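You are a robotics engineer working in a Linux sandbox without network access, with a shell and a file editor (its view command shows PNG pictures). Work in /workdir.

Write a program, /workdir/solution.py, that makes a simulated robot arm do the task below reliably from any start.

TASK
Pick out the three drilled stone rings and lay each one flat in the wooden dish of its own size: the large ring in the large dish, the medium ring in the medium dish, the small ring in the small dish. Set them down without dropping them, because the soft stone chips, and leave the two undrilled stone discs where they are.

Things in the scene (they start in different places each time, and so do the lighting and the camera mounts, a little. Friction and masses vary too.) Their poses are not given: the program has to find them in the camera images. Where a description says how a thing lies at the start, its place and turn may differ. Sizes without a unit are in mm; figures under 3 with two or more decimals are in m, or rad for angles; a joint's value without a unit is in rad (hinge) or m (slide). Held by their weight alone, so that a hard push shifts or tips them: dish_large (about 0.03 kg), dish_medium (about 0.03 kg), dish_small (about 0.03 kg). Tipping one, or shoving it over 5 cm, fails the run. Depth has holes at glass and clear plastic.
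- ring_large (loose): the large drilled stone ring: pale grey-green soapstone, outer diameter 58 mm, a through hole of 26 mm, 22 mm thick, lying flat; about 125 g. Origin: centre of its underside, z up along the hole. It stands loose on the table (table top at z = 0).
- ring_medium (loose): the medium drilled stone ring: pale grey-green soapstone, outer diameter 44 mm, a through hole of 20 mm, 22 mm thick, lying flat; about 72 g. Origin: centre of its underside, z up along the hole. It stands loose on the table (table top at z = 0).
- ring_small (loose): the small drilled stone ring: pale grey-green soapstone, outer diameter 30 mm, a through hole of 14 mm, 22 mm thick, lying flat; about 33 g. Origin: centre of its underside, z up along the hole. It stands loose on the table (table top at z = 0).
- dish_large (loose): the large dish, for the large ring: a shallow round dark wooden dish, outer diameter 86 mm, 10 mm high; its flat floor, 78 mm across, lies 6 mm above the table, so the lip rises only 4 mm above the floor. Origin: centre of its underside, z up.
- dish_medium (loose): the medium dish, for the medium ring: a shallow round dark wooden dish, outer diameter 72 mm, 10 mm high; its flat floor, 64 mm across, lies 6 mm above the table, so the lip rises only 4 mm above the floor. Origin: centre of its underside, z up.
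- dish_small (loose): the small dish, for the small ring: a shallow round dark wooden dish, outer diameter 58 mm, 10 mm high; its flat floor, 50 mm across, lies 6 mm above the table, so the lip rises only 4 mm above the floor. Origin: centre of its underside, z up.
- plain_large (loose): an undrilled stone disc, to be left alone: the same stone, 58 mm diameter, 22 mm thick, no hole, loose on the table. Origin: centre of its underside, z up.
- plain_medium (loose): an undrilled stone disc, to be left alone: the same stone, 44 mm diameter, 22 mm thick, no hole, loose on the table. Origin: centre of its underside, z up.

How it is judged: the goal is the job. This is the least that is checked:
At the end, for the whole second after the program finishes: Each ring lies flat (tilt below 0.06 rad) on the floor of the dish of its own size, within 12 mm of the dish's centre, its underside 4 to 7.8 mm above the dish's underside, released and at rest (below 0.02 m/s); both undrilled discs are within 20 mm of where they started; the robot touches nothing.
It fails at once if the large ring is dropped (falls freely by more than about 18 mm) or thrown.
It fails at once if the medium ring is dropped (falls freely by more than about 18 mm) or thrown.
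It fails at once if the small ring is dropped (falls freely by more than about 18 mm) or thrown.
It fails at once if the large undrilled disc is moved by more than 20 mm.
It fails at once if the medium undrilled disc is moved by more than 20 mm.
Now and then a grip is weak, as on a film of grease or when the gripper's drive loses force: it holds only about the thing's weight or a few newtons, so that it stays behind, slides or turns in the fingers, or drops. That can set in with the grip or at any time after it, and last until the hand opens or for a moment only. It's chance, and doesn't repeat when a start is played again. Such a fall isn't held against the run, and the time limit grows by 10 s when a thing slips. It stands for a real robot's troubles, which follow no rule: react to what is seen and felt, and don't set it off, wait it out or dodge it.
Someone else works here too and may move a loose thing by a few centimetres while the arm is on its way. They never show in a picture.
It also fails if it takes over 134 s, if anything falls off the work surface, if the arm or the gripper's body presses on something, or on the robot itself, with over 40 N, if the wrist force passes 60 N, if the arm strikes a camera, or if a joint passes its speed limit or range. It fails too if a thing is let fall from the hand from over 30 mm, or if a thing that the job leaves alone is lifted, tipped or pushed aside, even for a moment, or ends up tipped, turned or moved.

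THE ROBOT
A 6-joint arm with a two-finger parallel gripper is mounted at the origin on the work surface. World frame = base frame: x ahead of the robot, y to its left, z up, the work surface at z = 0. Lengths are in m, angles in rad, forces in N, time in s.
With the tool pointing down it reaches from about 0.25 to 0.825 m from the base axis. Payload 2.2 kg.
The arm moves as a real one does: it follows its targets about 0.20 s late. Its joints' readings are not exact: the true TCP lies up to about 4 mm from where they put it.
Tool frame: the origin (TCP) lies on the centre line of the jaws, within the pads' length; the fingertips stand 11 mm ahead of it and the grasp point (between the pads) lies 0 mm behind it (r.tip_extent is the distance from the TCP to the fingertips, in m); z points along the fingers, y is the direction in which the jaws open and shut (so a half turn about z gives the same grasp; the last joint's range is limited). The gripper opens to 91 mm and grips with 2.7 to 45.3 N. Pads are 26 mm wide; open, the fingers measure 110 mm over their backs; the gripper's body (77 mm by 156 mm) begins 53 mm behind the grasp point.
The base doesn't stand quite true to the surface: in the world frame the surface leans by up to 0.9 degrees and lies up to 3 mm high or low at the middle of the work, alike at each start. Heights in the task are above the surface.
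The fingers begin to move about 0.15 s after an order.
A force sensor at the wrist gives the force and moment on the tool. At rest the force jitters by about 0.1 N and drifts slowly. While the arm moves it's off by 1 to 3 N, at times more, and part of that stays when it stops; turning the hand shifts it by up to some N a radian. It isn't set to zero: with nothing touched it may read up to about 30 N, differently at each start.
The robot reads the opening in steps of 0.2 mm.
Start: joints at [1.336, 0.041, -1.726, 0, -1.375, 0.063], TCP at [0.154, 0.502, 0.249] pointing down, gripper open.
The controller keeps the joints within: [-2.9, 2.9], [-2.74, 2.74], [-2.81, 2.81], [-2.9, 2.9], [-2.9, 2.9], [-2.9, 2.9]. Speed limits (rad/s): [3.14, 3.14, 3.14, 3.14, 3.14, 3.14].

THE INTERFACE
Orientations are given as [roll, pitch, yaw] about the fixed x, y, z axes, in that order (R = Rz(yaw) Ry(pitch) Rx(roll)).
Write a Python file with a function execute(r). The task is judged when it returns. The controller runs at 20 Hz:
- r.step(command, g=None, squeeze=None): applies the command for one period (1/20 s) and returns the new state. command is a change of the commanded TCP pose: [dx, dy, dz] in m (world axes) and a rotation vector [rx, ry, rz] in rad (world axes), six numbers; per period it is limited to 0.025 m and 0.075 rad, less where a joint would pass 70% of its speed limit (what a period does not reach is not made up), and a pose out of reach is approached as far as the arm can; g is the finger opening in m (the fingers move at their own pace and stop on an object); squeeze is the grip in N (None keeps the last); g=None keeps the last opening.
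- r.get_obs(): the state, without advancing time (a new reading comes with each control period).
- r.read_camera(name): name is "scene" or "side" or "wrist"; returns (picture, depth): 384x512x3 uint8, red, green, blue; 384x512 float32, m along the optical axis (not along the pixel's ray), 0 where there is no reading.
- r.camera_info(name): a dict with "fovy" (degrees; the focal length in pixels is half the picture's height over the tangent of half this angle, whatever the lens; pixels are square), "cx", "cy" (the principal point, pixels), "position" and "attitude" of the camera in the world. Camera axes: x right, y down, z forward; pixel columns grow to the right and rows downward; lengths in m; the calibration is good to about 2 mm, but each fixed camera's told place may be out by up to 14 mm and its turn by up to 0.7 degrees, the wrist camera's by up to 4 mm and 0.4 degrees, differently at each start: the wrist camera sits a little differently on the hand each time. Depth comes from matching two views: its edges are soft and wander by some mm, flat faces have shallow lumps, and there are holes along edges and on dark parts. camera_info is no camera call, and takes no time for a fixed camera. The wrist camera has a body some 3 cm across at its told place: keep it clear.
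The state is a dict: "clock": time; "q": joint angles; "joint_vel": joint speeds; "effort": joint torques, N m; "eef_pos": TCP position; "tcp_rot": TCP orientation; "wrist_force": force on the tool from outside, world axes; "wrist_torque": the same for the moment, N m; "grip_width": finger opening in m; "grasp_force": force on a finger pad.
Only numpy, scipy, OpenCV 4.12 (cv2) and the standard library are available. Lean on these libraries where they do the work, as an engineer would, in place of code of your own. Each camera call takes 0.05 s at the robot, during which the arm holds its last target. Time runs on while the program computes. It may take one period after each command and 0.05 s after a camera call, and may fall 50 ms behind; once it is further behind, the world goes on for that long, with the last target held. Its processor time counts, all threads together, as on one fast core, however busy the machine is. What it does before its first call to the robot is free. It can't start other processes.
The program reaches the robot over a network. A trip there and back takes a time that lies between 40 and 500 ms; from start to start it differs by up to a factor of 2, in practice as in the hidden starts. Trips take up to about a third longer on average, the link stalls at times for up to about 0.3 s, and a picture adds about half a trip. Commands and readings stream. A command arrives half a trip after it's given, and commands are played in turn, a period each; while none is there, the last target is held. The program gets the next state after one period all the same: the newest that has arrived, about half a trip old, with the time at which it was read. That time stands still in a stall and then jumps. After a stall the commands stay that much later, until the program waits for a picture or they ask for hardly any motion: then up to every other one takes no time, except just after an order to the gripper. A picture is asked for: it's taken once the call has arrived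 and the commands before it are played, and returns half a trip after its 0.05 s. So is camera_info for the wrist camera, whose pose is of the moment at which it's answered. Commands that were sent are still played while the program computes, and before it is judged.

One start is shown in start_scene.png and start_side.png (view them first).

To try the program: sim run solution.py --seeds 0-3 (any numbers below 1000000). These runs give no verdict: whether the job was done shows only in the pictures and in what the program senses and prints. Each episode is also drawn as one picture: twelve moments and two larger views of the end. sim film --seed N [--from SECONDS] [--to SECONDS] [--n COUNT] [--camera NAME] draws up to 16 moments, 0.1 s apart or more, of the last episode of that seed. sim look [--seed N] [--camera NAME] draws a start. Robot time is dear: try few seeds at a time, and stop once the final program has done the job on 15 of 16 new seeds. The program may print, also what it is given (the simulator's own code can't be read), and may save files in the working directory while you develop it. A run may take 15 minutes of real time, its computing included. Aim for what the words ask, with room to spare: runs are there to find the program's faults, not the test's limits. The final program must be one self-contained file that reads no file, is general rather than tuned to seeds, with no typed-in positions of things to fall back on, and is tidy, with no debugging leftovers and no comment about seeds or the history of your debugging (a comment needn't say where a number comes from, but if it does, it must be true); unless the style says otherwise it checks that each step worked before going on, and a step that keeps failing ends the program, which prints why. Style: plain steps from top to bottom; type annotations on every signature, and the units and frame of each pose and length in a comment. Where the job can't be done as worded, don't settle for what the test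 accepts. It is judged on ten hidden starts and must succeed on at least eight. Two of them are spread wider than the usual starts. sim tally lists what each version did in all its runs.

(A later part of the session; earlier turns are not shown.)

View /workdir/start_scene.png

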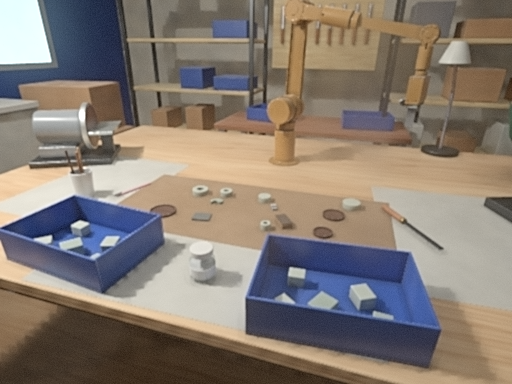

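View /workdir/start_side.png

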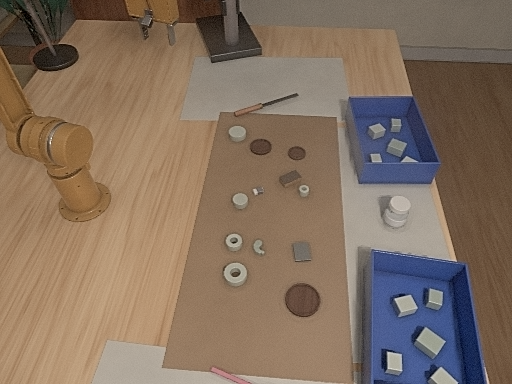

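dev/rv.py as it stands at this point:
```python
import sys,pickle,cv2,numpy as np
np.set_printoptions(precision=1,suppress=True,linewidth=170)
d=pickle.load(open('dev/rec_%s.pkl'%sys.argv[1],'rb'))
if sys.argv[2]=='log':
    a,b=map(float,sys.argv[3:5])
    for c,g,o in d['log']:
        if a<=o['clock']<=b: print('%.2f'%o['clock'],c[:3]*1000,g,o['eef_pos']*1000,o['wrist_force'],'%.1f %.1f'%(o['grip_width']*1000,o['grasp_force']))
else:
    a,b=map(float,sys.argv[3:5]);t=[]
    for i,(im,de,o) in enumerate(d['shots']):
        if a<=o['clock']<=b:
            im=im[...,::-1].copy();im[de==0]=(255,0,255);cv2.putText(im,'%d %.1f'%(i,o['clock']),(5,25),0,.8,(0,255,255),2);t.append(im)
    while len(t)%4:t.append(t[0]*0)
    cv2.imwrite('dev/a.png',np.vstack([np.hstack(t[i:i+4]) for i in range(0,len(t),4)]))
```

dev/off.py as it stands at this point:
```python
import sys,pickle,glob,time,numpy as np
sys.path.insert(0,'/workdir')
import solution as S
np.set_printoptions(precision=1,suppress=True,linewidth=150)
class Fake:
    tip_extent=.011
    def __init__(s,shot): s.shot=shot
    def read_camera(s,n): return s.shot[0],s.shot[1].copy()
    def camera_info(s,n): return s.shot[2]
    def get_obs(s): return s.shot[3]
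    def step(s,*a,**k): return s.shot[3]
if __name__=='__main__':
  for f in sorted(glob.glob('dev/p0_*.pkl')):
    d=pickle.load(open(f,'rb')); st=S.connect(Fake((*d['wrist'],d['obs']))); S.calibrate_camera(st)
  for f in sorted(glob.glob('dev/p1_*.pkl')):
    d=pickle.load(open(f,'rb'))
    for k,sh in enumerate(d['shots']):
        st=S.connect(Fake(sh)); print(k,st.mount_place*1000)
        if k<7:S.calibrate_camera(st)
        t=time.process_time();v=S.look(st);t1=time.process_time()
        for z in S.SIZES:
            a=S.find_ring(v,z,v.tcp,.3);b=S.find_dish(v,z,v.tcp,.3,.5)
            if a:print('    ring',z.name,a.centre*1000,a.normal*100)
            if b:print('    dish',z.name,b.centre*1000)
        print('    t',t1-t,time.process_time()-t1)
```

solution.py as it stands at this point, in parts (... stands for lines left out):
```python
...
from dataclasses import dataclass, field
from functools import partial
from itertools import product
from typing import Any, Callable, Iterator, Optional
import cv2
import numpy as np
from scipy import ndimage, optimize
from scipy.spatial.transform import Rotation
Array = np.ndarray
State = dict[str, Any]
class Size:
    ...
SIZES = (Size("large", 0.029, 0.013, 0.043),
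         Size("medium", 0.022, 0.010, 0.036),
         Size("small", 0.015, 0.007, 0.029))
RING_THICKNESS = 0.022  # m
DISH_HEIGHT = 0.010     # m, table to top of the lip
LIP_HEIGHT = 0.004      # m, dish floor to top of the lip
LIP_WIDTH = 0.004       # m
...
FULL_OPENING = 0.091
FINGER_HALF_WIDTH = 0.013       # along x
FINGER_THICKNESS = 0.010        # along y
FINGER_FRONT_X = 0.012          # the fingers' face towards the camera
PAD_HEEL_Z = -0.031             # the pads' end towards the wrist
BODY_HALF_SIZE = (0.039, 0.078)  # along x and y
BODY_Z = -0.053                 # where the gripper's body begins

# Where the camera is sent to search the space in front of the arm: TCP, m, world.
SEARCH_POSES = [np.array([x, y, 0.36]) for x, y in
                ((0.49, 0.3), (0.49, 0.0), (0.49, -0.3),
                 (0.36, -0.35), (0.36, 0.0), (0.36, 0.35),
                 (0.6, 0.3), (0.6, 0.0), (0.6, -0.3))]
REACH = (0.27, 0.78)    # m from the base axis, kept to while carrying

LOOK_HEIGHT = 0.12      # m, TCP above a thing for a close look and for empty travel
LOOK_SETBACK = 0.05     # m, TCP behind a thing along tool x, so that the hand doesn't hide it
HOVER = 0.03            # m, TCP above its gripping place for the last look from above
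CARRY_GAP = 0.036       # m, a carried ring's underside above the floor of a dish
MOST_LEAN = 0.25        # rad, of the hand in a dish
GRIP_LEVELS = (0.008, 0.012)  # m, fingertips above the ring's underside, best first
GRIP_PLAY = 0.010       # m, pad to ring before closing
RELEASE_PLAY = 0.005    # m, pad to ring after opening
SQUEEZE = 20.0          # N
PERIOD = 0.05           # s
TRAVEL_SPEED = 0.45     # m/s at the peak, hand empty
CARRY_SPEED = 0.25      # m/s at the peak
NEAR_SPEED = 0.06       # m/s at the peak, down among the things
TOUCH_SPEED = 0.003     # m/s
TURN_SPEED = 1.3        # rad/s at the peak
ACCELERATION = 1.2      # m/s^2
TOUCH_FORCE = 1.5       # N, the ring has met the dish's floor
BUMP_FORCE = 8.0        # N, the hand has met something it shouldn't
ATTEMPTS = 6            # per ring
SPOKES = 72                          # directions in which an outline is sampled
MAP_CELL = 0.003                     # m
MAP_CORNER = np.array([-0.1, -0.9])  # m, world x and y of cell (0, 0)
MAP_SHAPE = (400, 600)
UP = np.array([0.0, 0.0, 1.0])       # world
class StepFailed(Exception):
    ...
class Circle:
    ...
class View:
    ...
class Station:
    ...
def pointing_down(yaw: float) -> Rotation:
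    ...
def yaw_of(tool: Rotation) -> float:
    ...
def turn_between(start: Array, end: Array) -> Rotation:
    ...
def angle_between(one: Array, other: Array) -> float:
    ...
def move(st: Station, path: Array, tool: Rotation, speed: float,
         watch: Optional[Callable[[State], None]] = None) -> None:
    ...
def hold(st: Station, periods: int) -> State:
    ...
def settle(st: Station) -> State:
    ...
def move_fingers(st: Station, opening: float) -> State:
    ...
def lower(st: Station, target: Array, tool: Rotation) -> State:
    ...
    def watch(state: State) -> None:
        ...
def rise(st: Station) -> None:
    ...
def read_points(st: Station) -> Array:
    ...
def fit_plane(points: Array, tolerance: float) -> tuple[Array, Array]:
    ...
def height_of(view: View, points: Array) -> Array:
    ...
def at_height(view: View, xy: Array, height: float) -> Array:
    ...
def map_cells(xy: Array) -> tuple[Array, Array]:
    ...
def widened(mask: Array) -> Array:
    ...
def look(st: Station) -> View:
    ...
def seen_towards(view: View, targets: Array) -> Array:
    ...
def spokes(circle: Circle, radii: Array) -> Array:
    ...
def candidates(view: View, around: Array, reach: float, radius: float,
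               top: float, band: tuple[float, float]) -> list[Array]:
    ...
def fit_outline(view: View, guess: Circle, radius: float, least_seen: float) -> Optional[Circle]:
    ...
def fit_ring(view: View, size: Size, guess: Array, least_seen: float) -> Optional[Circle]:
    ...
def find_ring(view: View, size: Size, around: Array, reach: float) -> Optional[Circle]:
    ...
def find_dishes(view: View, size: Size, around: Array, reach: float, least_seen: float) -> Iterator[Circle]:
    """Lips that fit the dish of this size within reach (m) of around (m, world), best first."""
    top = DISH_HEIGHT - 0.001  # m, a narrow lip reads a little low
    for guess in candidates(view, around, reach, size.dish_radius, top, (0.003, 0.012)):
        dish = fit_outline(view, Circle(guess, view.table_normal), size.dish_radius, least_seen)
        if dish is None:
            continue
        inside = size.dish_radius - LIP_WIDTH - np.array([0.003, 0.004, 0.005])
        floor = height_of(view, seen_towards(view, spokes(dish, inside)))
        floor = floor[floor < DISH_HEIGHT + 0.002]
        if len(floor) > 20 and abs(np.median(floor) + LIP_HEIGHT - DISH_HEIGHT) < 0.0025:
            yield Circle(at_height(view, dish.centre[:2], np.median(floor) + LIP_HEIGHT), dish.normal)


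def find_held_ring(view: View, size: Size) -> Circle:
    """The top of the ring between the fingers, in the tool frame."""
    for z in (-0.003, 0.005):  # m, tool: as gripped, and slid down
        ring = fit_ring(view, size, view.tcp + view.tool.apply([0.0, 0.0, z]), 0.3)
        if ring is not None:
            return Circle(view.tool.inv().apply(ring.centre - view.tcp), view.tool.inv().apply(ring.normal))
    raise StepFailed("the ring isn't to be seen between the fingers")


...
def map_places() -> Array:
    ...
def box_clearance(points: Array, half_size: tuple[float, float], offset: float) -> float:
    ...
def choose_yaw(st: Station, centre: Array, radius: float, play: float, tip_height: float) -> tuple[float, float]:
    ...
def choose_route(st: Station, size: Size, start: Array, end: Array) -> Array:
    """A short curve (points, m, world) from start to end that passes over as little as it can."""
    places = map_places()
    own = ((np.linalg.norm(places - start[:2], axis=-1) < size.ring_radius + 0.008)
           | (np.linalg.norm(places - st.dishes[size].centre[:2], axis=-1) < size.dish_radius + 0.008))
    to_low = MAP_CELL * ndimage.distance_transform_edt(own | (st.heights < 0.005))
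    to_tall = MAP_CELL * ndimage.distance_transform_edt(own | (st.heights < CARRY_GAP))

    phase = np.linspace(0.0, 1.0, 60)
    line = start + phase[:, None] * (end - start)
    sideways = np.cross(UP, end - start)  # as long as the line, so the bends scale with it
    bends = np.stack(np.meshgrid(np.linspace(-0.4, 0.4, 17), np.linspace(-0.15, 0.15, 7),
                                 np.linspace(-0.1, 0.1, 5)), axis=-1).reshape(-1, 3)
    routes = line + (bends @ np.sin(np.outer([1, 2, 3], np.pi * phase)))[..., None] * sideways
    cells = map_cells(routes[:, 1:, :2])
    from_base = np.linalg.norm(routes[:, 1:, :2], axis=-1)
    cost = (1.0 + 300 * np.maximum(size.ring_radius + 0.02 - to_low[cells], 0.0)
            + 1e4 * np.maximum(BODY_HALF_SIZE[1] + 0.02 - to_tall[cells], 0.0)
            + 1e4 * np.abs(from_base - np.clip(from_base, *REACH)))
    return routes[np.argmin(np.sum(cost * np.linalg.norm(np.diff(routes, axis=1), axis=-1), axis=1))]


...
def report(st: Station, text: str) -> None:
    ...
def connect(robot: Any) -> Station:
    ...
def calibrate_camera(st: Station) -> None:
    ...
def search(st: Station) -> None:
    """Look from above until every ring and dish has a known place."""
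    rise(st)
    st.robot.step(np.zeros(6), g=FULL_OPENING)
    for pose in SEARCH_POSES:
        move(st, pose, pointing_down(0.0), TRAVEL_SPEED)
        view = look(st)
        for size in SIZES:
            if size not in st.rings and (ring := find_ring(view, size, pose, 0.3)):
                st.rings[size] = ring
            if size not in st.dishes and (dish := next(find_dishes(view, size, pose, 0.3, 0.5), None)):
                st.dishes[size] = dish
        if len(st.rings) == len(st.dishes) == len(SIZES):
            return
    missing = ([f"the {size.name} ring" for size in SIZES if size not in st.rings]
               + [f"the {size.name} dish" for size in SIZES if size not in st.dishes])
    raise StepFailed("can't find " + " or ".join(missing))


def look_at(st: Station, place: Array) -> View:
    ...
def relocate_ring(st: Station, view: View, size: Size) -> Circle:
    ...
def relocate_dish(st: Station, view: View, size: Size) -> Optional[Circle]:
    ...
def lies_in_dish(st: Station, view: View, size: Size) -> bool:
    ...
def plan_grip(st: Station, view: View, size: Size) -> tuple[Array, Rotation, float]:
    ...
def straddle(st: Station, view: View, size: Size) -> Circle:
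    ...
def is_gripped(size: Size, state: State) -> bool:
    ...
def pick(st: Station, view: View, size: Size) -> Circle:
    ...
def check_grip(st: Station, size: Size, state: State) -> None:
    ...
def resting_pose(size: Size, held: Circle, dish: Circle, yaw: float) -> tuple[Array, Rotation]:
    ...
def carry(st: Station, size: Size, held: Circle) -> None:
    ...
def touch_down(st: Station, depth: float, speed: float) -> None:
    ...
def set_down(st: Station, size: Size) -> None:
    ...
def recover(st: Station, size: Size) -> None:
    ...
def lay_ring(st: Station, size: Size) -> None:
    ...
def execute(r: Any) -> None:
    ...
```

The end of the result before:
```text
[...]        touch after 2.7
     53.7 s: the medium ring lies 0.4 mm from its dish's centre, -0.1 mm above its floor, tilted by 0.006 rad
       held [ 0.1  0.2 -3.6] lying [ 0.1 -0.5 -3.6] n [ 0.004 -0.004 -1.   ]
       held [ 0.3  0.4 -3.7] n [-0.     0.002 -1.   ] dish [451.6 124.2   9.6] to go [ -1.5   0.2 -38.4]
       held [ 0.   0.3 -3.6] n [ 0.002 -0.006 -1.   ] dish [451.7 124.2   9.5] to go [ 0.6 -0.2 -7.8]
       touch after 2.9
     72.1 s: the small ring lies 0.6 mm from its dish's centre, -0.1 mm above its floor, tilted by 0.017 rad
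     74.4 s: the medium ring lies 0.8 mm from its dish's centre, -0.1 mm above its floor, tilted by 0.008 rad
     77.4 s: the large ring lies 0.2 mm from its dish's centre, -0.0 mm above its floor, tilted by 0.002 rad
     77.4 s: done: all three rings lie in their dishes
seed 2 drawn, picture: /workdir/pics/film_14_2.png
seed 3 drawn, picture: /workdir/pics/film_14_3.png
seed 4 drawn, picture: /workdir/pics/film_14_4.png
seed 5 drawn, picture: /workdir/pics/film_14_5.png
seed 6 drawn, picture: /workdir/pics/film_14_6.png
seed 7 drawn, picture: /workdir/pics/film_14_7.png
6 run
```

```bash
cd /workdir; python3 dev/rv.py 84218 im 0 8; cp dev/a.png dev/c.png; python3 dev/rv.py 84218 im 36 42;  cp dev/a.png dev/d.png; for t in 33773 16286 20011; do python3 dev/rv.py $t im 1 22; cp dev/a.png dev/s$t.png; done; python3 -c "
import cv2,numpy as np
cv2.imwrite('dev/a.png',np.vstack([cv2.imread('dev/c.png'),cv2.imread('dev/d.png')]))
cv2.imwrite('dev/b.png',np.vstack([cv2.imread('dev/s%d.png'%t)[:768] for t in (33773,16286,20011)]))"
```

View /workdir/dev/a.png

View /workdir/dev/b.png

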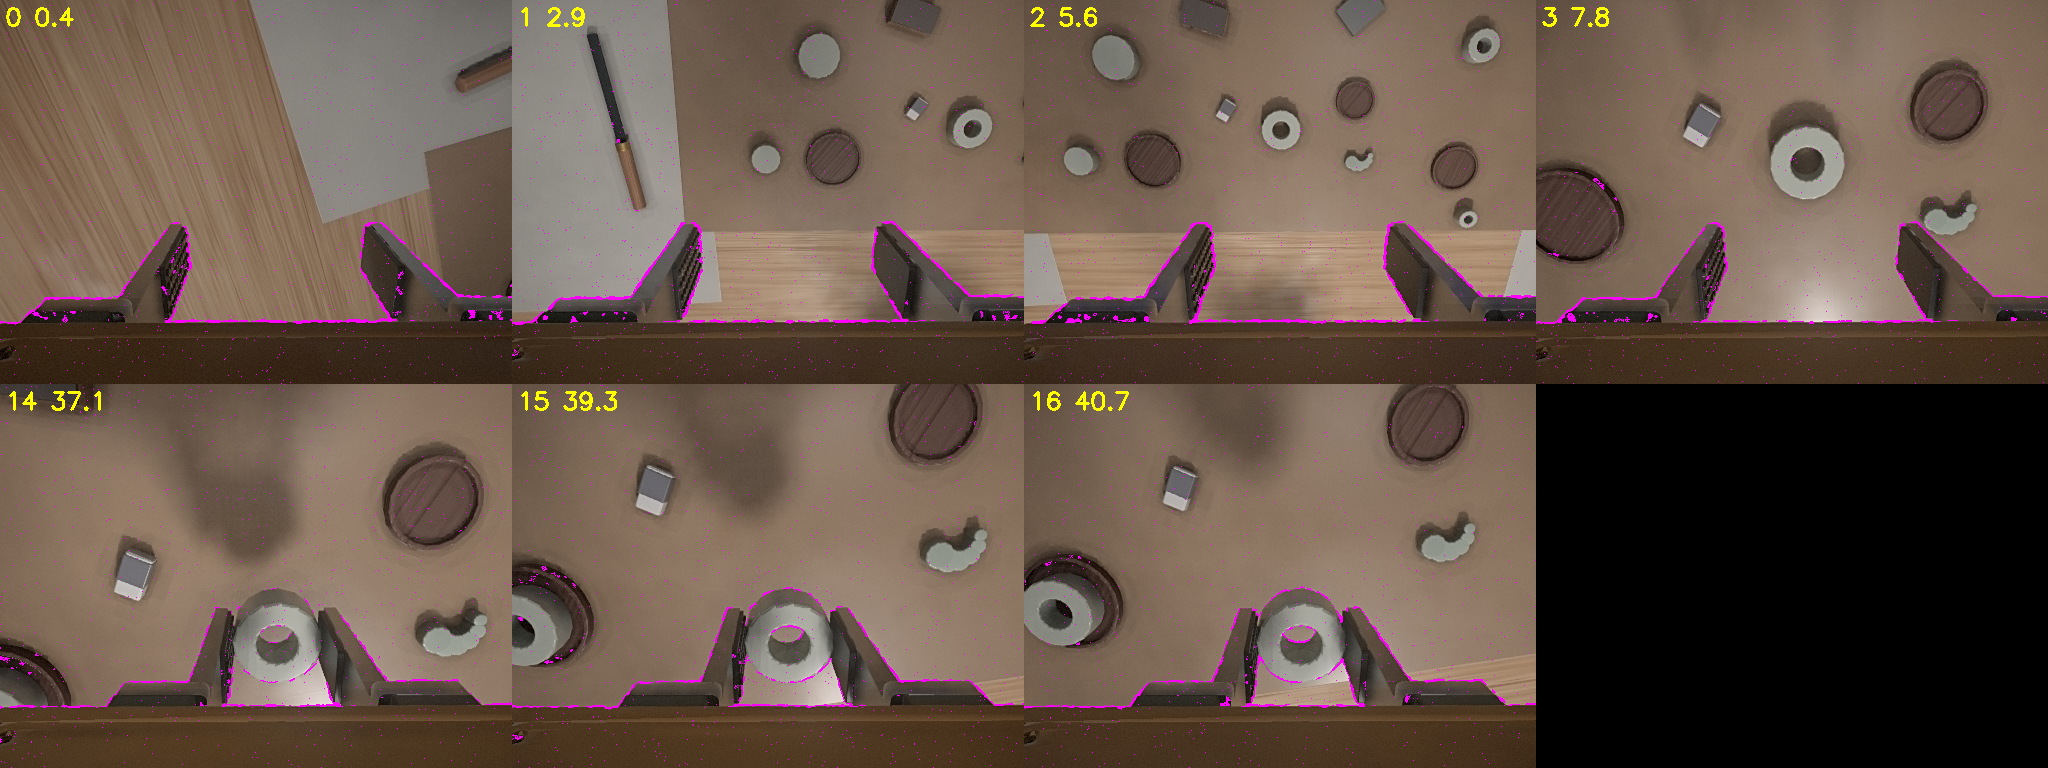

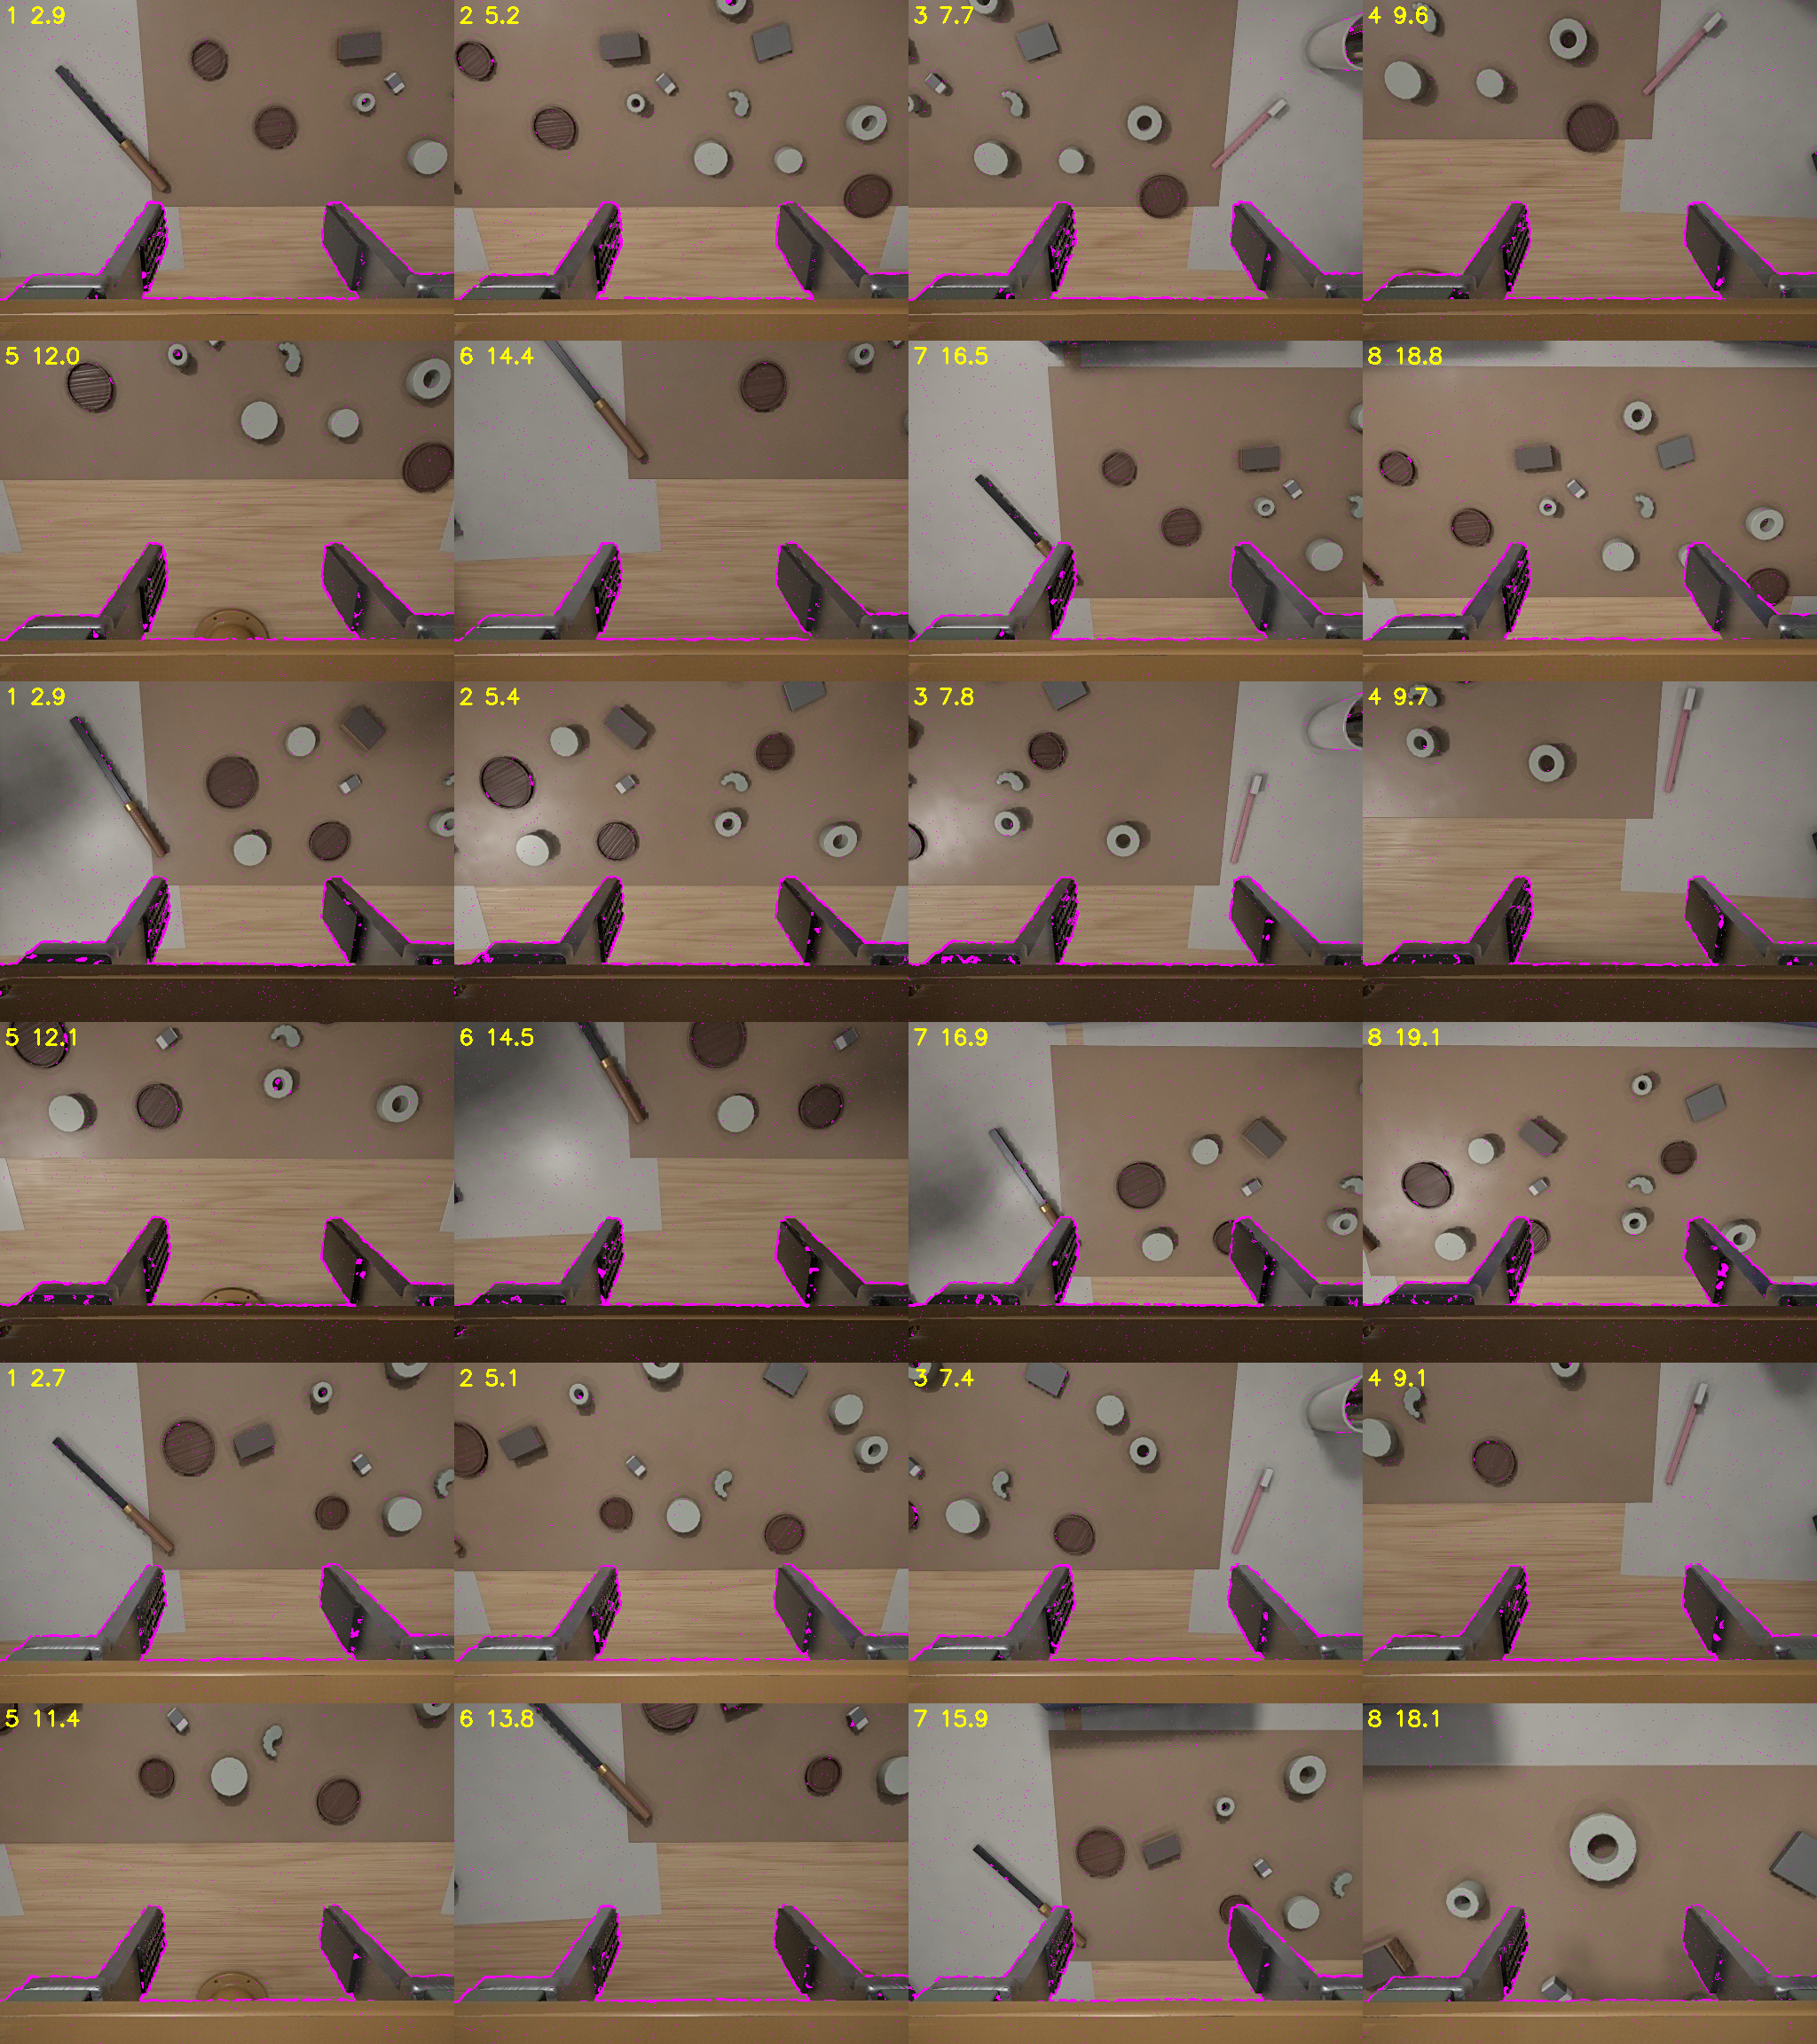

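```bash
cd /workdir; python3 - <<'E'
s=open('solution.py').read()
a=s.index("        inside = size.dish_radius - LIP_WIDTH");b=s.index("def find_held_ring")
s=s[:a]+'''        # Going outwards, a dish shows its floor, then its lip, then the table.
        radii = size.dish_radius + np.array([-LIP_WIDTH - 0.003, -LIP_WIDTH / 2, 0.005])  # m
        floor, lip, table = height_of(view, seen_towards(view, spokes(dish, radii))).T
        fitting = ((np.abs(floor + LIP_HEIGHT - DISH_HEIGHT) < 0.003)
                   & (lip > floor) & (lip < DISH_HEIGHT + 0.002) & (table < 0.003))
        if fitting.mean() > 0.75 * least_seen:
            yield Circle(at_height(view, dish.centre[:2], np.median(floor[fitting]) + LIP_HEIGHT), dish.normal)


'''+s[b:]
a=s.index("# Where the camera is sent");b=s.index("LOOK_HEIGHT =")
s=s[:a]+'''# Where the camera is sent to search the arm's reach, middle first: TCP, m, world.
SEARCH_POSES = [np.array([x, y, 0.36]) for x, y in
                ((0.44, 0.3), (0.58, 0.17), (0.58, -0.17), (0.44, -0.3), (0.44, 0.0),
                 (0.52, -0.42), (0.3, -0.38), (0.32, 0.0), (0.3, 0.38), (0.52, 0.42))]
SEARCH_REACH = 0.35        # m round each of them
CARRY_REACH = (0.3, 0.68)  # m from the base axis, kept to on a detour

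'''+s[b:]
s=s.replace("pose, 0.3)","pose, SEARCH_REACH)").replace("pose, 0.3, 0.5)","pose, SEARCH_REACH, 0.5)")
s=s.replace("1e4 * np.abs(from_base - np.clip(from_base, *REACH)))","1e3 * np.abs(from_base - np.clip(from_base, *CARRY_REACH)))")
open('solution.py','w').write(s)
E
cat > dev/replay.py <<'E'
from off import *
import io,contextlib
S.settle=lambda st: st.robot.get_obs()
def views(f):
    d=pickle.load(open(f,'rb'));ci,o0=d['info']
    r=Fake((d['shots'][0][0],d['shots'][0][1],ci,o0));st=S.connect(r)
    with contextlib.redirect_stdout(io.StringIO()):S.calibrate_camera(st)
    for i,(im,de,o) in enumerate(d['shots']):
        if i==0:continue
        r.shot=(im,de,ci,o); yield i,st,S.look(st)
if __name__=='__main__':
  for f in sys.argv[1:] or sorted(glob.glob('dev/rec_*.pkl')):
    print(f);out={}
    for i,st,v in views(f):
        far=v.tcp[2]>.2
        for z in S.SIZES:
            if far:
                a=S.find_ring(v,z,v.tcp,.35)
                if a:out.setdefault('ring '+z.name,[]).append((i,a.centre))
            for b in S.find_dishes(v,z,v.tcp,.35 if far else .12,.5 if far else .2):
                out.setdefault('dish '+z.name,[]).append((i,b.centre))
    for k in sorted(out):
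        cl=[]
        for i,c in out[k]:
            for q in cl:
                if np.linalg.norm(q[0]-c)<.006:q[1].append(i);break
            else:cl.append((c,[i]))
        print('  ',k,*[f'{c*1000} {sorted(set(i))}' for c,i in cl])
    print('  tallest',st.heights.max())
E
python3 dev/replay.py
python3 - <<'E'
import pickle,glob,numpy as np
from scipy.spatial.transform import Rotation as R
for f in sorted(glob.glob('/workdir/dev/p0_*.pkl')):
    im,de,ci=pickle.load(open(f,'rb'))['side']
    fl=192/np.tan(np.radians(ci['fovy'])/2);v,u=np.mgrid[:384,:512]
    P=(np.stack([(u-ci['cx'])/fl*de,(v-ci['cy'])/fl*de,de],-1)@R.from_euler('xyz',ci['attitude']).as_matrix().T+ci['position'])[de>0]
    Q=P[(P[:,0]>.6)&(abs(P[:,1])<.55)&(P[:,2]>.05)];print(np.percentile(Q[:,0],1),np.percentile(Q[:,2],99))
E
```

```text
dev/rec_10597.pkl
   dish large [ 385.5 -191.3    8.2] [2, 3, 4, 5, 6, 7, 8, 9, 16]
   dish medium [ 551.3 -282.7    6.5] [2, 3, 4, 5, 6, 14, 15, 16] [ 392.9 -194.3    8.1] [5, 6, 16]
   dish small [330.6 402.2  13.4] [1, 21, 22, 23] [ 385.  -209.6    8.2] [4] [ 400.3 -193.8    8.1] [5] [ 372.2 -201.9    8.2] [9]
   ring large [ 431.8 -292.    18.5] [2]
   ring medium [608.4 -34.6  19.1] [1, 2]
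   ring small [669.5 197.1  21.1] [1, 2]
  tallest 0.05743486791467708
dev/rec_16286.pkl
   dish large [529.7 303.9  12.6] [1, 2, 5, 6, 7, 8, 13, 14, 15, 31]
   dish medium [427.8 127.8  11.7] [1, 2, 5, 6, 20, 21, 22, 30] [ 586.9 -142.3    8.4] [16, 18, 19]
   dish small [ 579.  -142.4    9.4] [2, 3, 8, 16, 17, 18, 19, 23, 27, 28, 29]
   ring large [ 432.3 -266.9   20.3] [2, 3, 4, 5, 8]
   ring medium [463.1 -66.8  21.6] [1, 2, 5, 7, 8] [464.8 -74.2  21.7] [3, 4]
   ring small [699.7 -72.6  20.6] [8]
  tallest 0.0993235708983959
dev/rec_20011.pkl
   dish large [561.  371.7  10.9] [1, 2, 7, 12, 13, 14, 30] [ 406.4 -187.4    7.9] [15]
   dish medium [ 410.2 -179.3    8.6] [2, 3, 4, 5, 15, 19, 20, 21, 29]
   dish small [451.7 123.3  10.4] [1, 2, 5, 6, 7, 26, 27, 28] [ 418.6 -178.2    8.2] [15] [ 403.6 -184.1    8.4] [21]
   ring large [690.4  38.3  19.6] [7]
   ring medium [ 555.8 -303.1   17.9] [2, 3]
   ring small [640.5 163.5  20.7] [1, 2, 7]
  tallest 0.10234433540718293
dev/rec_2788.pkl
   dish large [ 404.2 -280.7    8.5] [2, 3, 8, 9, 10, 19, 21, 26] [540.8  66.2   9.4] [5, 7] [549.8  75.6   8.9] [12, 13, 14]
   dish medium [543.   71.1  10.3] [1, 2, 3, 4, 5, 6, 7, 12, 13, 14, 15, 16, 17, 25] [ 408.6 -291.     6.9] [20, 21]
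   dish small [580.2 267.7  11.1] [1, 2, 4, 5, 6, 7, 22, 23, 24] [542.8  81.6  10.2] [6, 7] [542.1  61.7   8.8] [13, 14] [ 410.6 -298.2    6.8] [20]
   ring large [466.  202.   22.7] [1, 2]
   ring medium [518.5 -92.9  20.4] [2, 3]
   ring small [ 451.9 -448.2   18.2] [3]
  tallest 0.10047252573422974
dev/rec_33773.pkl
   dish large [ 359.7 -340.     5. ] [2, 3, 4, 5, 9, 13, 14, 15, 31] [484.1 223.   10.5] [24] [486.9 228.7  11.1] [26]
   dish medium [490.8 226.9   9.7] [1, 2, 5, 6, 7, 8, 20, 21, 22, 23, 24, 25, 26, 27, 29, 30] [607.7 340.   10.5] [21, 22]
   dish small [599.7 340.   10.1] [1, 2, 7, 8, 20, 21, 22, 27, 28, 29, 30] [498.9 218.9  11.2] [25, 26, 27, 29]
   ring large [ 498.8 -306.2   16.2] [2, 3, 4, 5, 8]
   ring medium [684.5 -66.8  18.2] [8]
   ring small [532.5  82.5  19. ] [1, 2, 5, 6, 7, 8]
  tallest 0.1016023795232225
dev/rec_37240.pkl
   dish large [ 361.8 -313.7    5.9] [2, 7, 8, 9, 10, 25]
   dish medium [525.3  64.1   8. ] [1, 2, 14, 15, 16, 17, 24] [ 370.5 -316.4    6.8] [10]
   dish small [554.  293.    9.9] [1, 2, 3, 4, 5, 6, 21, 22, 23] [ 374.9 -307.6    7.5] [10] [520.5  71.9   8.9] [18]
   ring large [464.3 293.7  22. ] [1, 2]
   ring medium [ 548.3 -270.8   16.8] [2]
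   ring small [425.7 194.1  20.8] [1, 2]
  tallest 0.02836559861013049
dev/rec_37275.pkl
   dish large [ 581.8 -233.5    4.8] [2, 3, 8, 9, 10] [628.3  -4.3   7.4] [23]
   dish medium [623.7   3.8   5.9] [1, 2, 3, 15, 16, 17, 22, 23, 24] [ 574.1 -238.4    8.1] [10]
   dish small [554.8 127.5   7.6] [1, 2, 15, 16, 17, 22, 23, 24] [ 573.4 -224.6    6.9] [10] [620.4   9.7   7.5] [23]
   ring large [612.9 363.6  22.2] [1]
   ring medium [ 557.2 -430.4   16. ] [3]
   ring small [445.3 387.   22.8] [1]
  tallest 0.10281762362694488
dev/rec_84218.pkl
   dish large [464.1 207.5  11.3] [1, 2, 7, 8, 9] [ 443.1 -270.1    8.2] [10]
   dish medium [ 447.9 -266.7    7.9] [2, 10] [ 557.6 -108.7    7.4] [23, 24, 34, 35]
   dish small [ 552.6 -103.5    8.4] [2, 3, 4, 5, 6, 14, 15, 16, 17, 18, 19, 20, 21, 22, 23, 24, 25, 26, 27, 28, 29, 30, 31, 32, 33, 34, 35, 36, 37, 38, 39, 40, 41, 42] [ 458.5 -270.3    8.8] [10]
   ring large [513.5   9.1  20.7] [1, 2]
   ring medium [ 626.1 -272.5   18.1] [2]
   ring small [ 369.7 -292.9   18.3] [2]
  tallest 0.027629053296454858
0.7793464943704073 0.07556847376089613
0.7731111962792747 0.0811012615836572
0.791795817506582 0.08730478185002785
0.7864639790625021 0.07653925465288167
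```

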